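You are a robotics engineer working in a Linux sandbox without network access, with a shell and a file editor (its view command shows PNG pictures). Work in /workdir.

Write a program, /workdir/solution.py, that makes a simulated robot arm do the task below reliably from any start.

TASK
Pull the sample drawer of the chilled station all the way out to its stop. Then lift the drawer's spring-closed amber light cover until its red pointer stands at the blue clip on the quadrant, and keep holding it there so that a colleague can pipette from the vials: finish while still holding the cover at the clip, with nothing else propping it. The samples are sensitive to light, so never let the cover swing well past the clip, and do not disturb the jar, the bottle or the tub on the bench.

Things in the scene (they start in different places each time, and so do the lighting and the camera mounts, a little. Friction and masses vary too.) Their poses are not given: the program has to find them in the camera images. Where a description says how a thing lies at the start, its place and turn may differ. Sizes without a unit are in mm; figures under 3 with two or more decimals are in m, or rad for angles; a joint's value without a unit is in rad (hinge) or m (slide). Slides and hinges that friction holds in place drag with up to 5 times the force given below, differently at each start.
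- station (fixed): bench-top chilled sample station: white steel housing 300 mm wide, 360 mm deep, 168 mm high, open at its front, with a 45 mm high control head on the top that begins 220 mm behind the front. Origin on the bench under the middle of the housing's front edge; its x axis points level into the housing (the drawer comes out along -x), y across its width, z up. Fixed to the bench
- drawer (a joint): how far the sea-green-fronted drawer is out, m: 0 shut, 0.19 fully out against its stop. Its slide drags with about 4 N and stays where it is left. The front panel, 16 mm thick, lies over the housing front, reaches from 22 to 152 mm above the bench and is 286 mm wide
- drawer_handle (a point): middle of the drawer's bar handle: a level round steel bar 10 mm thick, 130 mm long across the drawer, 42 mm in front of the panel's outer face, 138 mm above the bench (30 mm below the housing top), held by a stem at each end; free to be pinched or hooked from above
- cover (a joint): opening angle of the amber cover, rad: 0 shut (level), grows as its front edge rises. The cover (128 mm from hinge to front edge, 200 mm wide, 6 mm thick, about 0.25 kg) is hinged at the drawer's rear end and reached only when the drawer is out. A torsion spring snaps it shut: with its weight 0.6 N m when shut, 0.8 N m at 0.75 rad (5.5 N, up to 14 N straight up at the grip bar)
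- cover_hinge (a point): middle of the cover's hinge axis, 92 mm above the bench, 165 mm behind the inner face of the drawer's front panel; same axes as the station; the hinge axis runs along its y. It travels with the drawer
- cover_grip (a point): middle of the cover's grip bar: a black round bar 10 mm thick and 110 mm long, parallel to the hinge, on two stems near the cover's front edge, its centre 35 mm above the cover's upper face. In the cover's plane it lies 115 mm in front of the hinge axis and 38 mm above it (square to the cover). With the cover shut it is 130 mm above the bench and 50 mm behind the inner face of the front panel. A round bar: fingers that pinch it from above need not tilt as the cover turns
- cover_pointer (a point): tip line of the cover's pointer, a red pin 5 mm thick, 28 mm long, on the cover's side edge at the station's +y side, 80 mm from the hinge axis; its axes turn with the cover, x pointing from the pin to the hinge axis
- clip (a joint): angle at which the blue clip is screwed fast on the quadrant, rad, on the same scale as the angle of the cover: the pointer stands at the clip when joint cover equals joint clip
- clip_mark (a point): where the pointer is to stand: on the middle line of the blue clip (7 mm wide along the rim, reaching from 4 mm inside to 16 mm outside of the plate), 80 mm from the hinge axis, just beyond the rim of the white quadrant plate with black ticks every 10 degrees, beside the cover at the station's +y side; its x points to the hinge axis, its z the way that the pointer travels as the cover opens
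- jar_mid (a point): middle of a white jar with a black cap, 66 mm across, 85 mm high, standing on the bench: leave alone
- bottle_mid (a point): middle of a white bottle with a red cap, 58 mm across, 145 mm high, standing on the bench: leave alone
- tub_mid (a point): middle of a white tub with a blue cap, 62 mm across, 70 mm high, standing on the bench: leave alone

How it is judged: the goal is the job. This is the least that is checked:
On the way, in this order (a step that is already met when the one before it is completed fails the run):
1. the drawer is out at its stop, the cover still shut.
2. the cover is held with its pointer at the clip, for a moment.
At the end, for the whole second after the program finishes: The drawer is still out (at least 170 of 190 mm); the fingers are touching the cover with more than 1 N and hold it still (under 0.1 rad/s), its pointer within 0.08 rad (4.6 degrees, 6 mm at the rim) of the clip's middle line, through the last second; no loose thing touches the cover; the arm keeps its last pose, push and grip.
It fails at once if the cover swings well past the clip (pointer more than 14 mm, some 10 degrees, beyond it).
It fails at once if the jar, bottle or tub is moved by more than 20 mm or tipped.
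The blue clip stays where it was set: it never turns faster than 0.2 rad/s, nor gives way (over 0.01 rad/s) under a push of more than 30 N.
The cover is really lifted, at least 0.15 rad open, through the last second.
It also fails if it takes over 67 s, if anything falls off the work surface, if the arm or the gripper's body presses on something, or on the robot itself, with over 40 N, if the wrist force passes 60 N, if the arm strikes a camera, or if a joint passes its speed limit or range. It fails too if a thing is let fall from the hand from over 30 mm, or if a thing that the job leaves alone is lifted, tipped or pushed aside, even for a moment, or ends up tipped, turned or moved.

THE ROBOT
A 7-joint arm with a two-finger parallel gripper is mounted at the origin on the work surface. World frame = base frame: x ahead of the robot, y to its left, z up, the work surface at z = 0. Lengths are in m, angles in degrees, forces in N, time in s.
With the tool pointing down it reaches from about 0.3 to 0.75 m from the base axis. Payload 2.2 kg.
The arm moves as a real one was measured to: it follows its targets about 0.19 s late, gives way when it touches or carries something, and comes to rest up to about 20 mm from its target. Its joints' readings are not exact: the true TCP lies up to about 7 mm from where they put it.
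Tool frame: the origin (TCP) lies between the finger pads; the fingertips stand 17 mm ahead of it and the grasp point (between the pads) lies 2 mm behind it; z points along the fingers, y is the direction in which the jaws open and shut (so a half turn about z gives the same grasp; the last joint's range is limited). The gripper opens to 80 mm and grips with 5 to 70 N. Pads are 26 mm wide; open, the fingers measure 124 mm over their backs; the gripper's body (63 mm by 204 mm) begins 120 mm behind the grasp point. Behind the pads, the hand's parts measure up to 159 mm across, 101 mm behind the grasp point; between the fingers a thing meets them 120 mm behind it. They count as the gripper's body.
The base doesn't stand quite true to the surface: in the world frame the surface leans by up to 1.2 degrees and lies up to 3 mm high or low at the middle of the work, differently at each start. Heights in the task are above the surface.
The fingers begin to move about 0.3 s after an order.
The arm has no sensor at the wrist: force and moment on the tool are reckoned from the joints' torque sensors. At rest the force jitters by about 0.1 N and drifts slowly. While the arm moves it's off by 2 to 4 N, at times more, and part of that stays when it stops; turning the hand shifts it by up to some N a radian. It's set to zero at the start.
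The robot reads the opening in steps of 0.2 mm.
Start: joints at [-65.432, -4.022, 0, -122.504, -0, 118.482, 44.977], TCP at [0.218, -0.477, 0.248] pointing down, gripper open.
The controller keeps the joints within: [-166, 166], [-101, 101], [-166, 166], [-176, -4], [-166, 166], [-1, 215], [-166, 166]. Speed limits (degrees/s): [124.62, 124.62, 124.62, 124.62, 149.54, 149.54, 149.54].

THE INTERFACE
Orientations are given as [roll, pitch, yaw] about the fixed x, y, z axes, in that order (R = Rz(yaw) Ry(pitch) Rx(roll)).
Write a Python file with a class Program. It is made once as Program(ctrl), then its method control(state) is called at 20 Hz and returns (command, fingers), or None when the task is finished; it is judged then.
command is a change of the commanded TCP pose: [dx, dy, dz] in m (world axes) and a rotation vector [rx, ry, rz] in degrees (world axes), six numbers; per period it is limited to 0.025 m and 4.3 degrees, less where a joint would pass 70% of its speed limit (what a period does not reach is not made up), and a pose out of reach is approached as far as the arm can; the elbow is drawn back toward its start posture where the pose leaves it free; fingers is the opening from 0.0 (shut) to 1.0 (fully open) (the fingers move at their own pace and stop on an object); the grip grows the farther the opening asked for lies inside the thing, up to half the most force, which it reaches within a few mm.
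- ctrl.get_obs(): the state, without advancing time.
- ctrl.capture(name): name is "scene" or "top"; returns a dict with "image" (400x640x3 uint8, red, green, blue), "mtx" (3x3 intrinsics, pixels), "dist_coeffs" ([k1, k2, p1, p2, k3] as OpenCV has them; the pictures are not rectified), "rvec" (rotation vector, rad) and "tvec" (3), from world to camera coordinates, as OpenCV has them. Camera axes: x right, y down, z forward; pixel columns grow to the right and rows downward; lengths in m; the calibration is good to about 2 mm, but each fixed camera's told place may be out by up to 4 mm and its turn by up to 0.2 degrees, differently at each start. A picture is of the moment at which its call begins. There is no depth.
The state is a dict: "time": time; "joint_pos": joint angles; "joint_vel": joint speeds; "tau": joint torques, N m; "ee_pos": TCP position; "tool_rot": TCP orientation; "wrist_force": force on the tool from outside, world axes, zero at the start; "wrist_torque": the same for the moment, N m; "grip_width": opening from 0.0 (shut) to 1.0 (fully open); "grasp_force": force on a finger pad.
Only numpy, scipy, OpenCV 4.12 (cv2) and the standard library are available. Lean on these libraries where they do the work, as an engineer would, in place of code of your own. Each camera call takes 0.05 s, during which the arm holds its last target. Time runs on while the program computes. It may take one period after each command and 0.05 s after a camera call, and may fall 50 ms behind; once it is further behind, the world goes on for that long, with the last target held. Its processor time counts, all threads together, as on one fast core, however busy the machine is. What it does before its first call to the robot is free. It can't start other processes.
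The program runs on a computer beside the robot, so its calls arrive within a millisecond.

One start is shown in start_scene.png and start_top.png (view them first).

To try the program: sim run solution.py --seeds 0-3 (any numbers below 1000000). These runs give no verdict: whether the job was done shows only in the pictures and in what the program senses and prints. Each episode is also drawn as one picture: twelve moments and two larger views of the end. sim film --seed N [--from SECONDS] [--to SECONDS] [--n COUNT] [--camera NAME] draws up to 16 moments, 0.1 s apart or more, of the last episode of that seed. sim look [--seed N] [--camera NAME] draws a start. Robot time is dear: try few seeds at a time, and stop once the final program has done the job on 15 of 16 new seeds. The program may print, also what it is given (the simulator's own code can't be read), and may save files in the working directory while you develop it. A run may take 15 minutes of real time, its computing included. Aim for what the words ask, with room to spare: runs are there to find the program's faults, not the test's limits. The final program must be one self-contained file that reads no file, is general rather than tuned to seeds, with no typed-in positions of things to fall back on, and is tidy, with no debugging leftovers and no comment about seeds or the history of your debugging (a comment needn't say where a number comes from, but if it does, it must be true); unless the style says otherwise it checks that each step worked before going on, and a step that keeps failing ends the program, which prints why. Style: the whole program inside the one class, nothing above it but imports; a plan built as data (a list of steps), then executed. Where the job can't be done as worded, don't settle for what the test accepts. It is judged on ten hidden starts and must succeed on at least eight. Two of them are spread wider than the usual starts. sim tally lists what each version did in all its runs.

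View /workdir/start_scene.png

View /workdir/start_top.png

```bash
cd /workdir; ls -la; sim --help; sim run --help; sim look --help; sim film --help; nproc; python3 -c "import cv2,scipy,numpy;print(cv2.__version__,scipy.__version__,numpy.__version__)"; python3 -c "import matplotlib"
```

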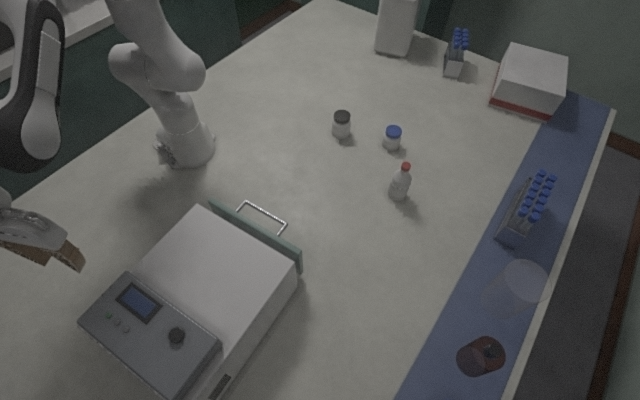

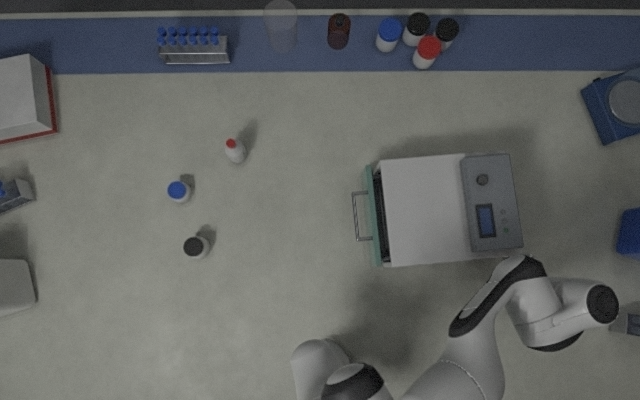

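```text
total 636
drwxr-xr-x  3 agent agent   4096 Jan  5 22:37 .
drwxr-xr-x 23 root  root    4096 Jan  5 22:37 ..
drwxr-xr-x  2 agent agent   4096 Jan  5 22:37 pics
-rw-r--r--  1 agent agent 315342 Jan  1  1970 start_scene.png
-rw-r--r--  1 agent agent 321649 Jan  1  1970 start_top.png
usage: sim [-h] {run,look,film,tally} ...

positional arguments:
  {run,look,film,tally}

options:
  -h, --help            show this help message and exit
usage: sim run [-h] [--seeds SEEDS] [--film] program

positional arguments:
  program

options:
  -h, --help     show this help message and exit
  --seeds SEEDS
  --film
usage: sim look [-h] [--seed SEED] [--camera CAMERA]

options:
  -h, --help       show this help message and exit
  --seed SEED
  --camera CAMERA
usage: sim film [-h] [--seed SEED] [--from START] [--to STOP] [--n N]
                [--camera CAMERA]

options:
  -h, --help       show this help message and exit
  --seed SEED
  --from START
  --to STOP
  --n N
  --camera CAMERA
4
4.12.0 1.16.1 2.3.5
Traceback (most recent call last):
  File "<string>", line 1, in <module>
    import matplotlib
ModuleNotFoundError: No module named 'matplotlib'
```

```bash
cd /workdir; for s in 0 1 2 3 4 5 6 7; do sim look --seed $s; done; ls pics; sim tally
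```

```text
picture: /workdir/pics/look_1.png
picture: /workdir/pics/look_2.png
picture: /workdir/pics/look_3.png
picture: /workdir/pics/look_4.png
picture: /workdir/pics/look_5.png
picture: /workdir/pics/look_6.png
picture: /workdir/pics/look_7.png
picture: /workdir/pics/look_8.png
look_1.png
look_2.png
look_3.png
look_4.png
look_5.png
look_6.png
look_7.png
look_8.png
no runs yet
```

```bash
cd /workdir; python3 -c "
import cv2;print(cv2.imread('pics/look_1.png').shape)"
```

View /workdir/pics/look_1.png

```text
(400, 640, 3)
```

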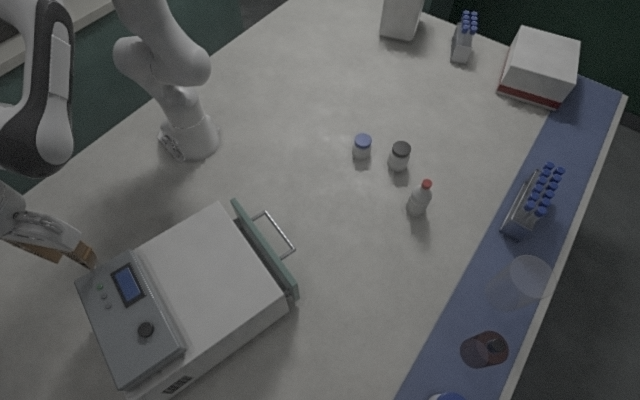

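```bash
cd /workdir; mkdir -p data; cat > probe.py <<'E'
import numpy as np, pickle, os, glob, hashlib
class Program:
    def __init__(s, ctrl): s.c=ctrl
    def control(s, st):
        d={n:[s.c.capture(n) for _ in range(3)] for n in ("scene","top")}
        d['state']=st
        h=hashlib.md5(np.asarray(d['top'][0]['tvec']).tobytes()).hexdigest()[:6]
        pickle.dump(d,open(f'data/p_{h}.pkl','wb'))
        print(h, os.getcwd())
        return None
E
time sim run probe.py --seeds 0-11; ls data
```

```text
seed 0: ran (1.6 s)
  peaks (forces smoothed over 0.04 s; joint_speed as a share of its limit): {'wrist_N': 0.05, 'joint_speed': 0.0}
  printed:
    968f0d /workdir
seed 1: ran (1.6 s)
  peaks (forces smoothed over 0.04 s; joint_speed as a share of its limit): {'wrist_N': 0.09, 'joint_speed': 0.0}
  printed:
    6568f8 /workdir
seed 2: ran (1.6 s)
  peaks (forces smoothed over 0.04 s; joint_speed as a share of its limit): {'wrist_N': 0.07, 'joint_speed': 0.0}
  printed:
    f32626 /workdir
seed 3: ran (1.6 s)
  peaks (forces smoothed over 0.04 s; joint_speed as a share of its limit): {'wrist_N': 0.06, 'joint_speed': 0.0}
  printed:
    0f4d2b /workdir
seed 4: ran (1.6 s)
  peaks (forces smoothed over 0.04 s; joint_speed as a share of its limit): {'wrist_N': 0.06, 'joint_speed': 0.0}
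  printed:
    4e97b5 /workdir
seed 5: ran (1.6 s)
  peaks (forces smoothed over 0.04 s; joint_speed as a share of its limit): {'wrist_N': 0.06, 'joint_speed': 0.0}
  printed:
    13caf7 /workdir
seed 6: ran (1.6 s)
  peaks (forces smoothed over 0.04 s; joint_speed as a share of its limit): {'wrist_N': 0.08, 'joint_speed': 0.0}
  printed:
    cf6b31 /workdir
seed 7: ran (1.6 s)
  peaks (forces smoothed over 0.04 s; joint_speed as a share of its limit): {'wrist_N': 0.09, 'joint_speed': 0.0}
  printed:
    c24595 /workdir
seed 8: ran (1.6 s)
  peaks (forces smoothed over 0.04 s; joint_speed as a share of its limit): {'wrist_N': 0.06, 'joint_speed': 0.0}
  printed:
    4a3f9c /workdir
seed 9: ran (1.6 s)
  peaks (forces smoothed over 0.04 s; joint_speed as a share of its limit): {'wrist_N': 0.06, 'joint_speed': 0.0}
  printed:
    7a954c /workdir
seed 10: ran (1.6 s)
  peaks (forces smoothed over 0.04 s; joint_speed as a share of its limit): {'wrist_N': 0.06, 'joint_speed': 0.0}
  printed:
    015df0 /workdir
seed 11: ran (1.6 s)
  peaks (forces smoothed over 0.04 s; joint_speed as a share of its limit): {'wrist_N': 0.03, 'joint_speed': 0.0}
  printed:
    099757 /workdir
12 run
p_015df0.pkl
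p_099757.pkl
p_0f4d2b.pkl
p_13caf7.pkl
p_4a3f9c.pkl
p_4e97b5.pkl
p_6568f8.pkl
p_7a954c.pkl
p_968f0d.pkl
p_c24595.pkl
p_cf6b31.pkl
p_f32626.pkl

real	0m10.252s
user	0m0.012s
sys	0m0.008s
```

```bash
cd /workdir; i=0; for h in 968f0d 6568f8 f32626 0f4d2b 4e97b5 13caf7 cf6b31 c24595 4a3f9c 7a954c 015df0 099757; do mv data/p_$h.pkl data/s$i.pkl; i=$((i+1)); done
cat > m.py <<'E'
import pickle,cv2,numpy as np
np.set_printoptions(precision=4,suppress=True)
D=[pickle.load(open(f'data/s{i}.pkl','rb')) for i in range(12)]
for n in ('scene','top'):
    ims=[d[n][0]['image'][...,::-1] for d in D]
    cv2.imwrite(f'pics/all_{n}.png',np.vstack([np.hstack(ims[i:i+3]) for i in range(0,12,3)]))
    for d in D[:4]:
        c=d[n][0];R=cv2.Rodrigues(np.array(c['rvec']))[0]
        print(n,-R.T@np.array(c['tvec']),R[2],np.array(c['mtx']).ravel(),c['dist_coeffs'], (d[n][0]['image'].astype(float)-d[n][1]['image']).std())
print(D[0]['state'])
E
python3 m.py
```

View /workdir/pics/all_top.png

View /workdir/pics/all_scene.png

```text
scene [ 0.7862 -0.3847  0.9267] [-0.3007  0.4183 -0.8571] [349.0637   0.     319.6564   0.     349.0637 201.05     0.       0.
   1.    ] [-0.0278  0.      0.      0.      0.    ] 2.615773917835662
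scene [ 0.8026 -0.3954  0.8875] [-0.3216  0.4482 -0.8341] [349.0637   0.     319.6564   0.     349.0637 201.05     0.       0.
   1.    ] [-0.0278  0.      0.      0.      0.    ] 2.5508808159801477
scene [ 0.8026 -0.3825  0.9113] [-0.3075  0.4072 -0.86  ] [349.0637   0.     319.6564   0.     349.0637 201.05     0.       0.
   1.    ] [-0.0278  0.      0.      0.      0.    ] 2.4611071841216012
scene [ 0.7862 -0.391   0.9185] [-0.2916  0.4137 -0.8625] [349.0637   0.     319.6564   0.     349.0637 201.05     0.       0.
   1.    ] [-0.0278  0.      0.      0.      0.    ] 2.226917320960263
top [ 0.2819 -0.0087  1.4429] [ 0.1681  0.0086 -0.9857] [463.2917   0.     313.4658   0.     463.2917 194.9061   0.       0.
   1.    ] [-0.0255  0.      0.      0.      0.    ] 3.1631232856924565
top [0.2906 0.0187 1.4665] [ 0.1589 -0.001  -0.9873] [463.2917   0.     313.4658   0.     463.2917 194.9061   0.       0.
   1.    ] [-0.0255  0.      0.      0.      0.    ] 3.2698164806136805
top [0.2709 0.0147 1.4648] [ 0.1748 -0.0076 -0.9846] [463.2917   0.     313.4658   0.     463.2917 194.9061   0.       0.
   1.    ] [-0.0255  0.      0.      0.      0.    ] 3.2043199705382777
top [0.2602 0.0097 1.4605] [ 0.1658  0.0148 -0.986 ] [463.2917   0.     313.4658   0.     463.2917 194.9061   0.       0.
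   1.    ] [-0.0255  0.      0.      0.      0.    ] 3.132275998357944
{'time': 0.0, 'joint_pos': array([ -65.4331,   -3.7657,    0.0024, -122.5466,   -0.    ,  118.4935,
         44.9796]), 'joint_vel': array([-0.1634, -0.0875, -0.1322, -0.053 ,  0.078 ,  0.2225,  0.0239]), 'tau': array([ -0.1245, -28.3369,  -0.1833,  23.2304,   0.561 ,   2.5508,
        -0.0155]), 'ee_pos': array([ 0.218 , -0.4769,  0.2454]), 'tool_rot': array([179.9998,   0.2874, -65.433 ]), 'wrist_force': array([0., 0., 0.]), 'wrist_torque': array([-0.0017, -0.0011, -0.0025]), 'grasp_force': 0.0, 'grip_width': 0.9993043478260868}
```

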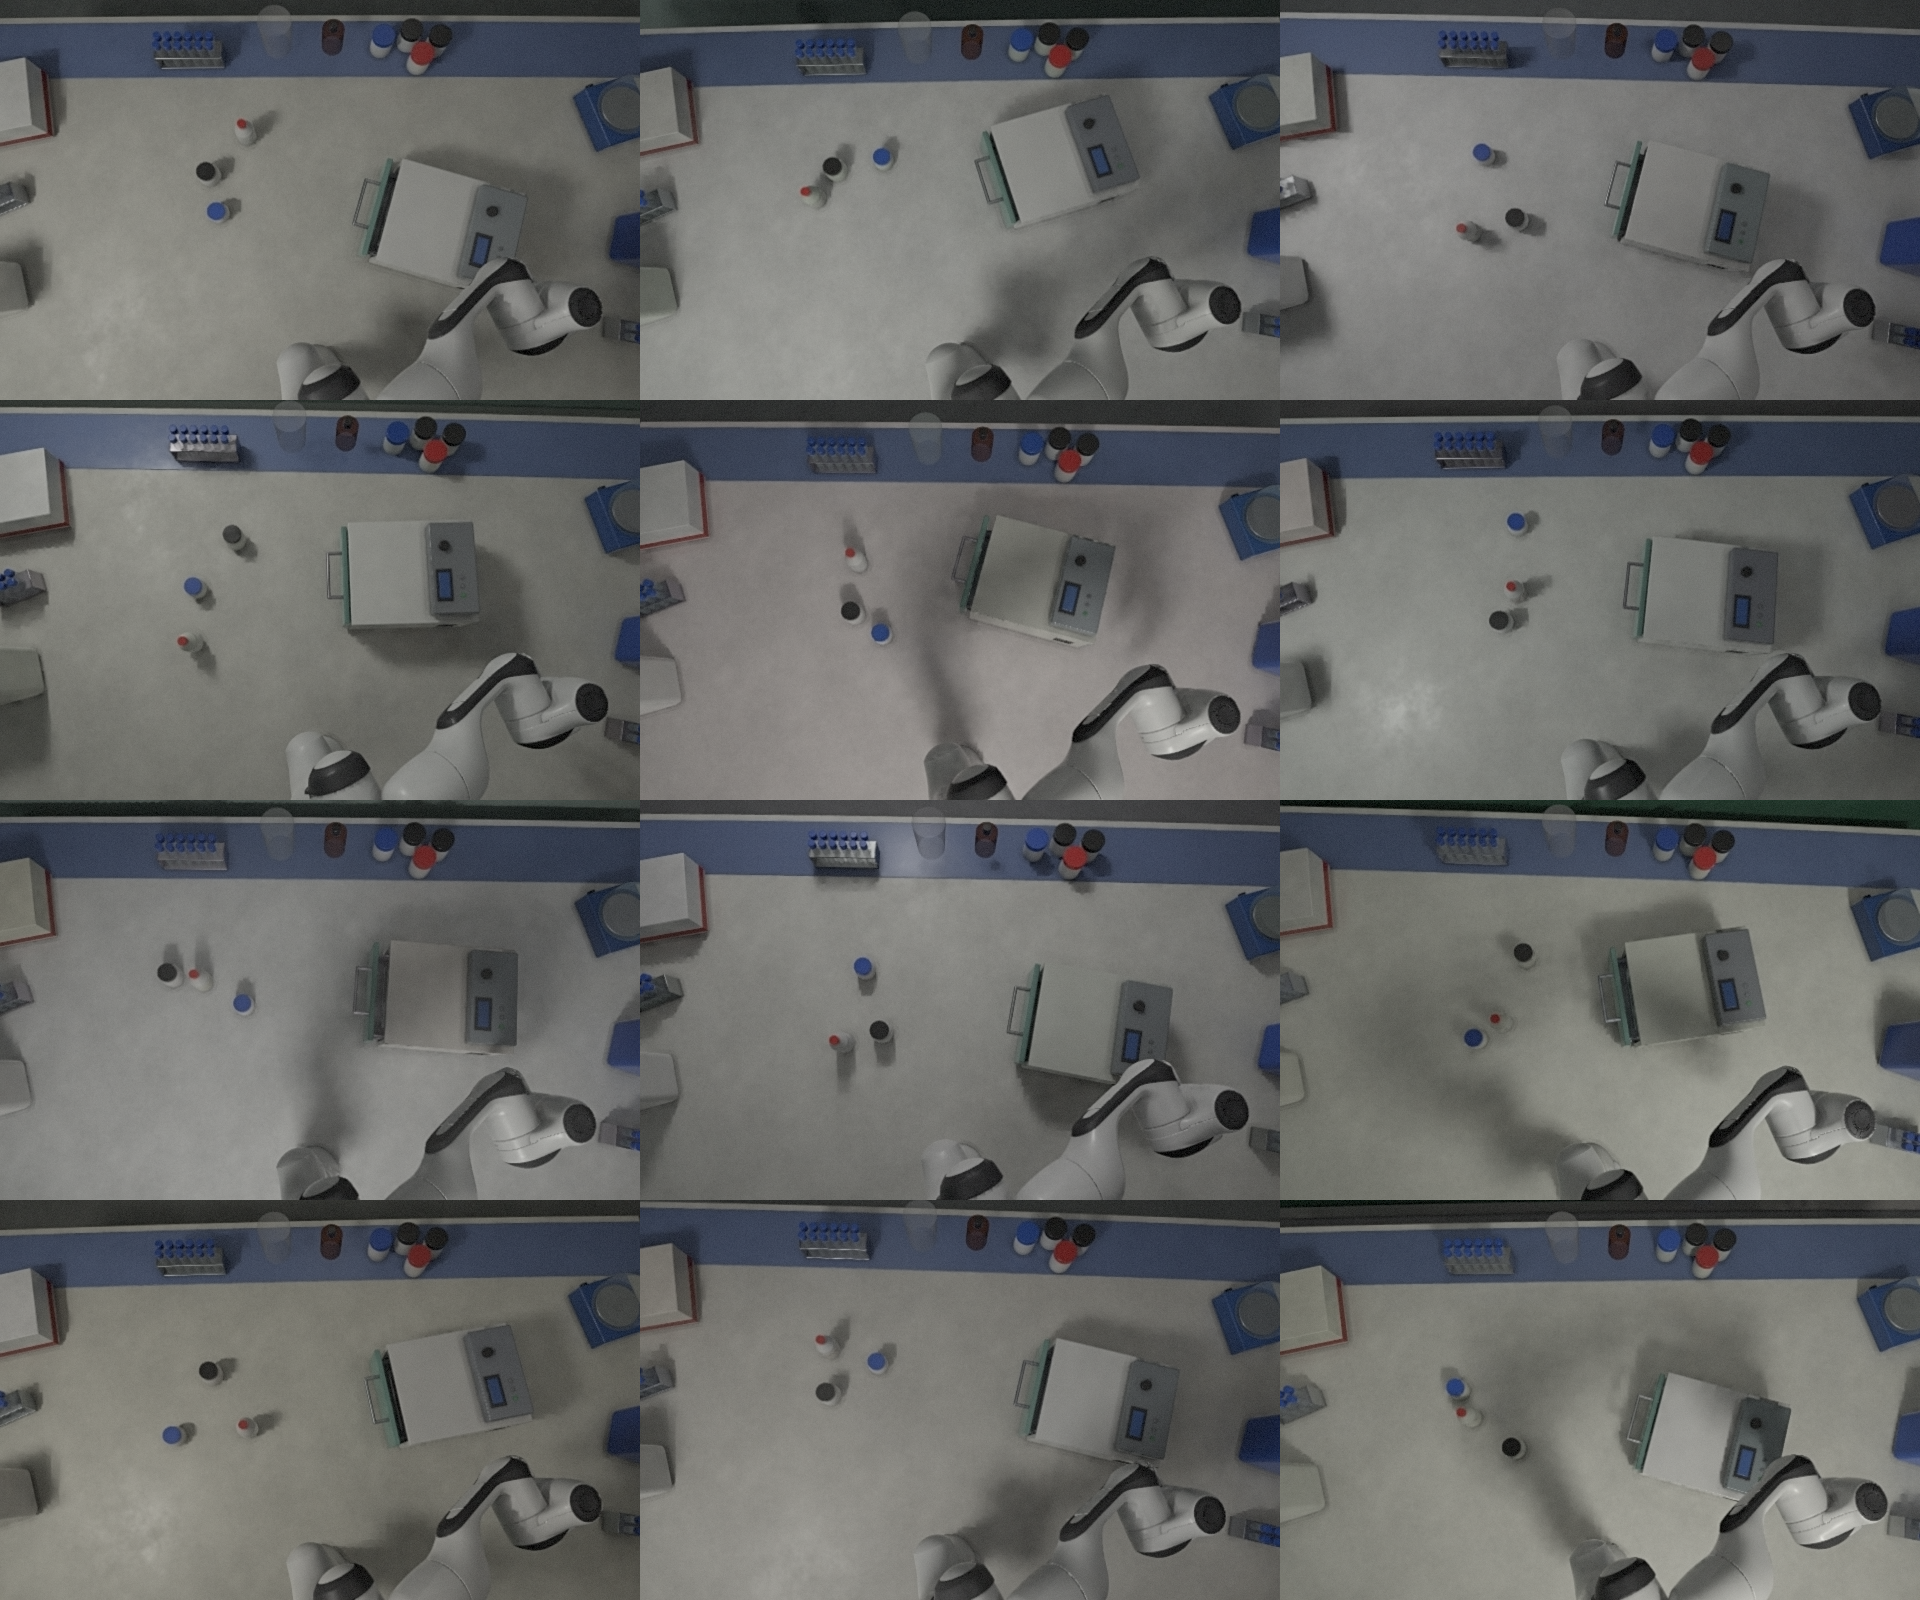

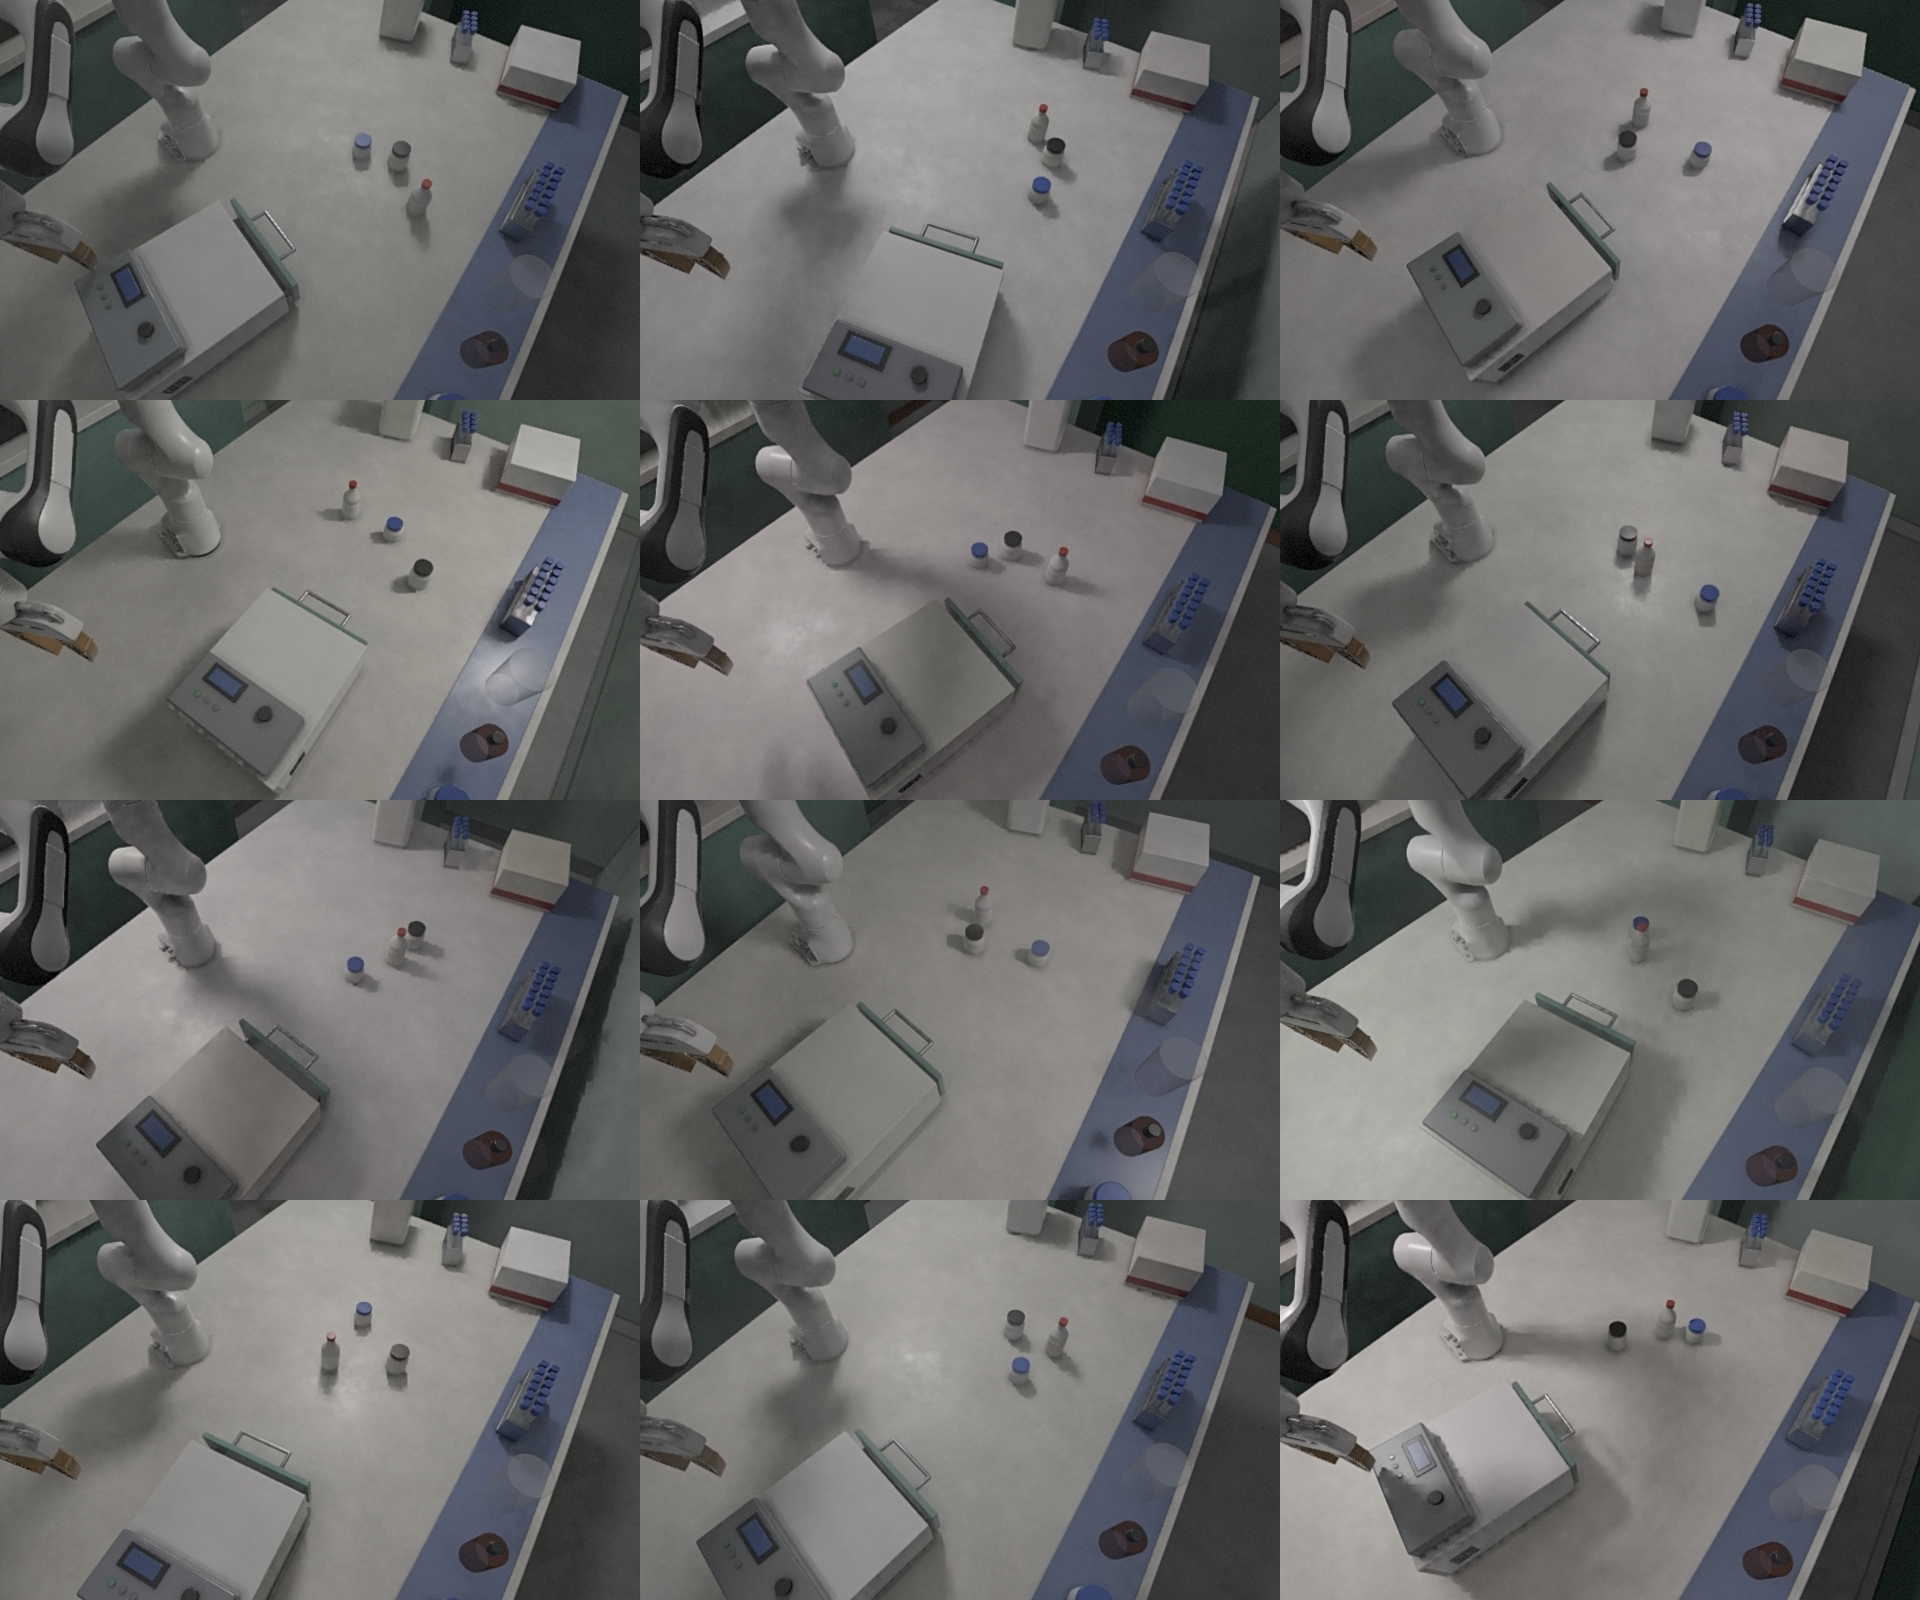

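```bash
cd /workdir; cat > z.py <<'E'
import pickle,cv2,numpy as np
rows=[]
for i in (0,3,6):
    d=pickle.load(open(f'data/s{i}.pkl','rb'))
    r=[]
    for n,(x,y) in (('scene',(110,170)),('top',(310,90))):
        im=np.mean([c['image'] for c in d[n]],0)[y:y+200,x:x+260,::-1]
        r.append(cv2.resize(np.clip(im*1.5,0,255).astype(np.uint8),None,fx=3.6,fy=3.6,interpolation=cv2.INTER_CUBIC))
    rows.append(np.hstack(r))
cv2.imwrite('pics/z.png',np.vstack(rows))
E
python3 z.py; ls pics
```

View /workdir/pics/z.png

```text
all_scene.png
all_top.png
look_1.png
look_2.png
look_3.png
look_4.png
look_5.png
look_6.png
look_7.png
look_8.png
z.png
```

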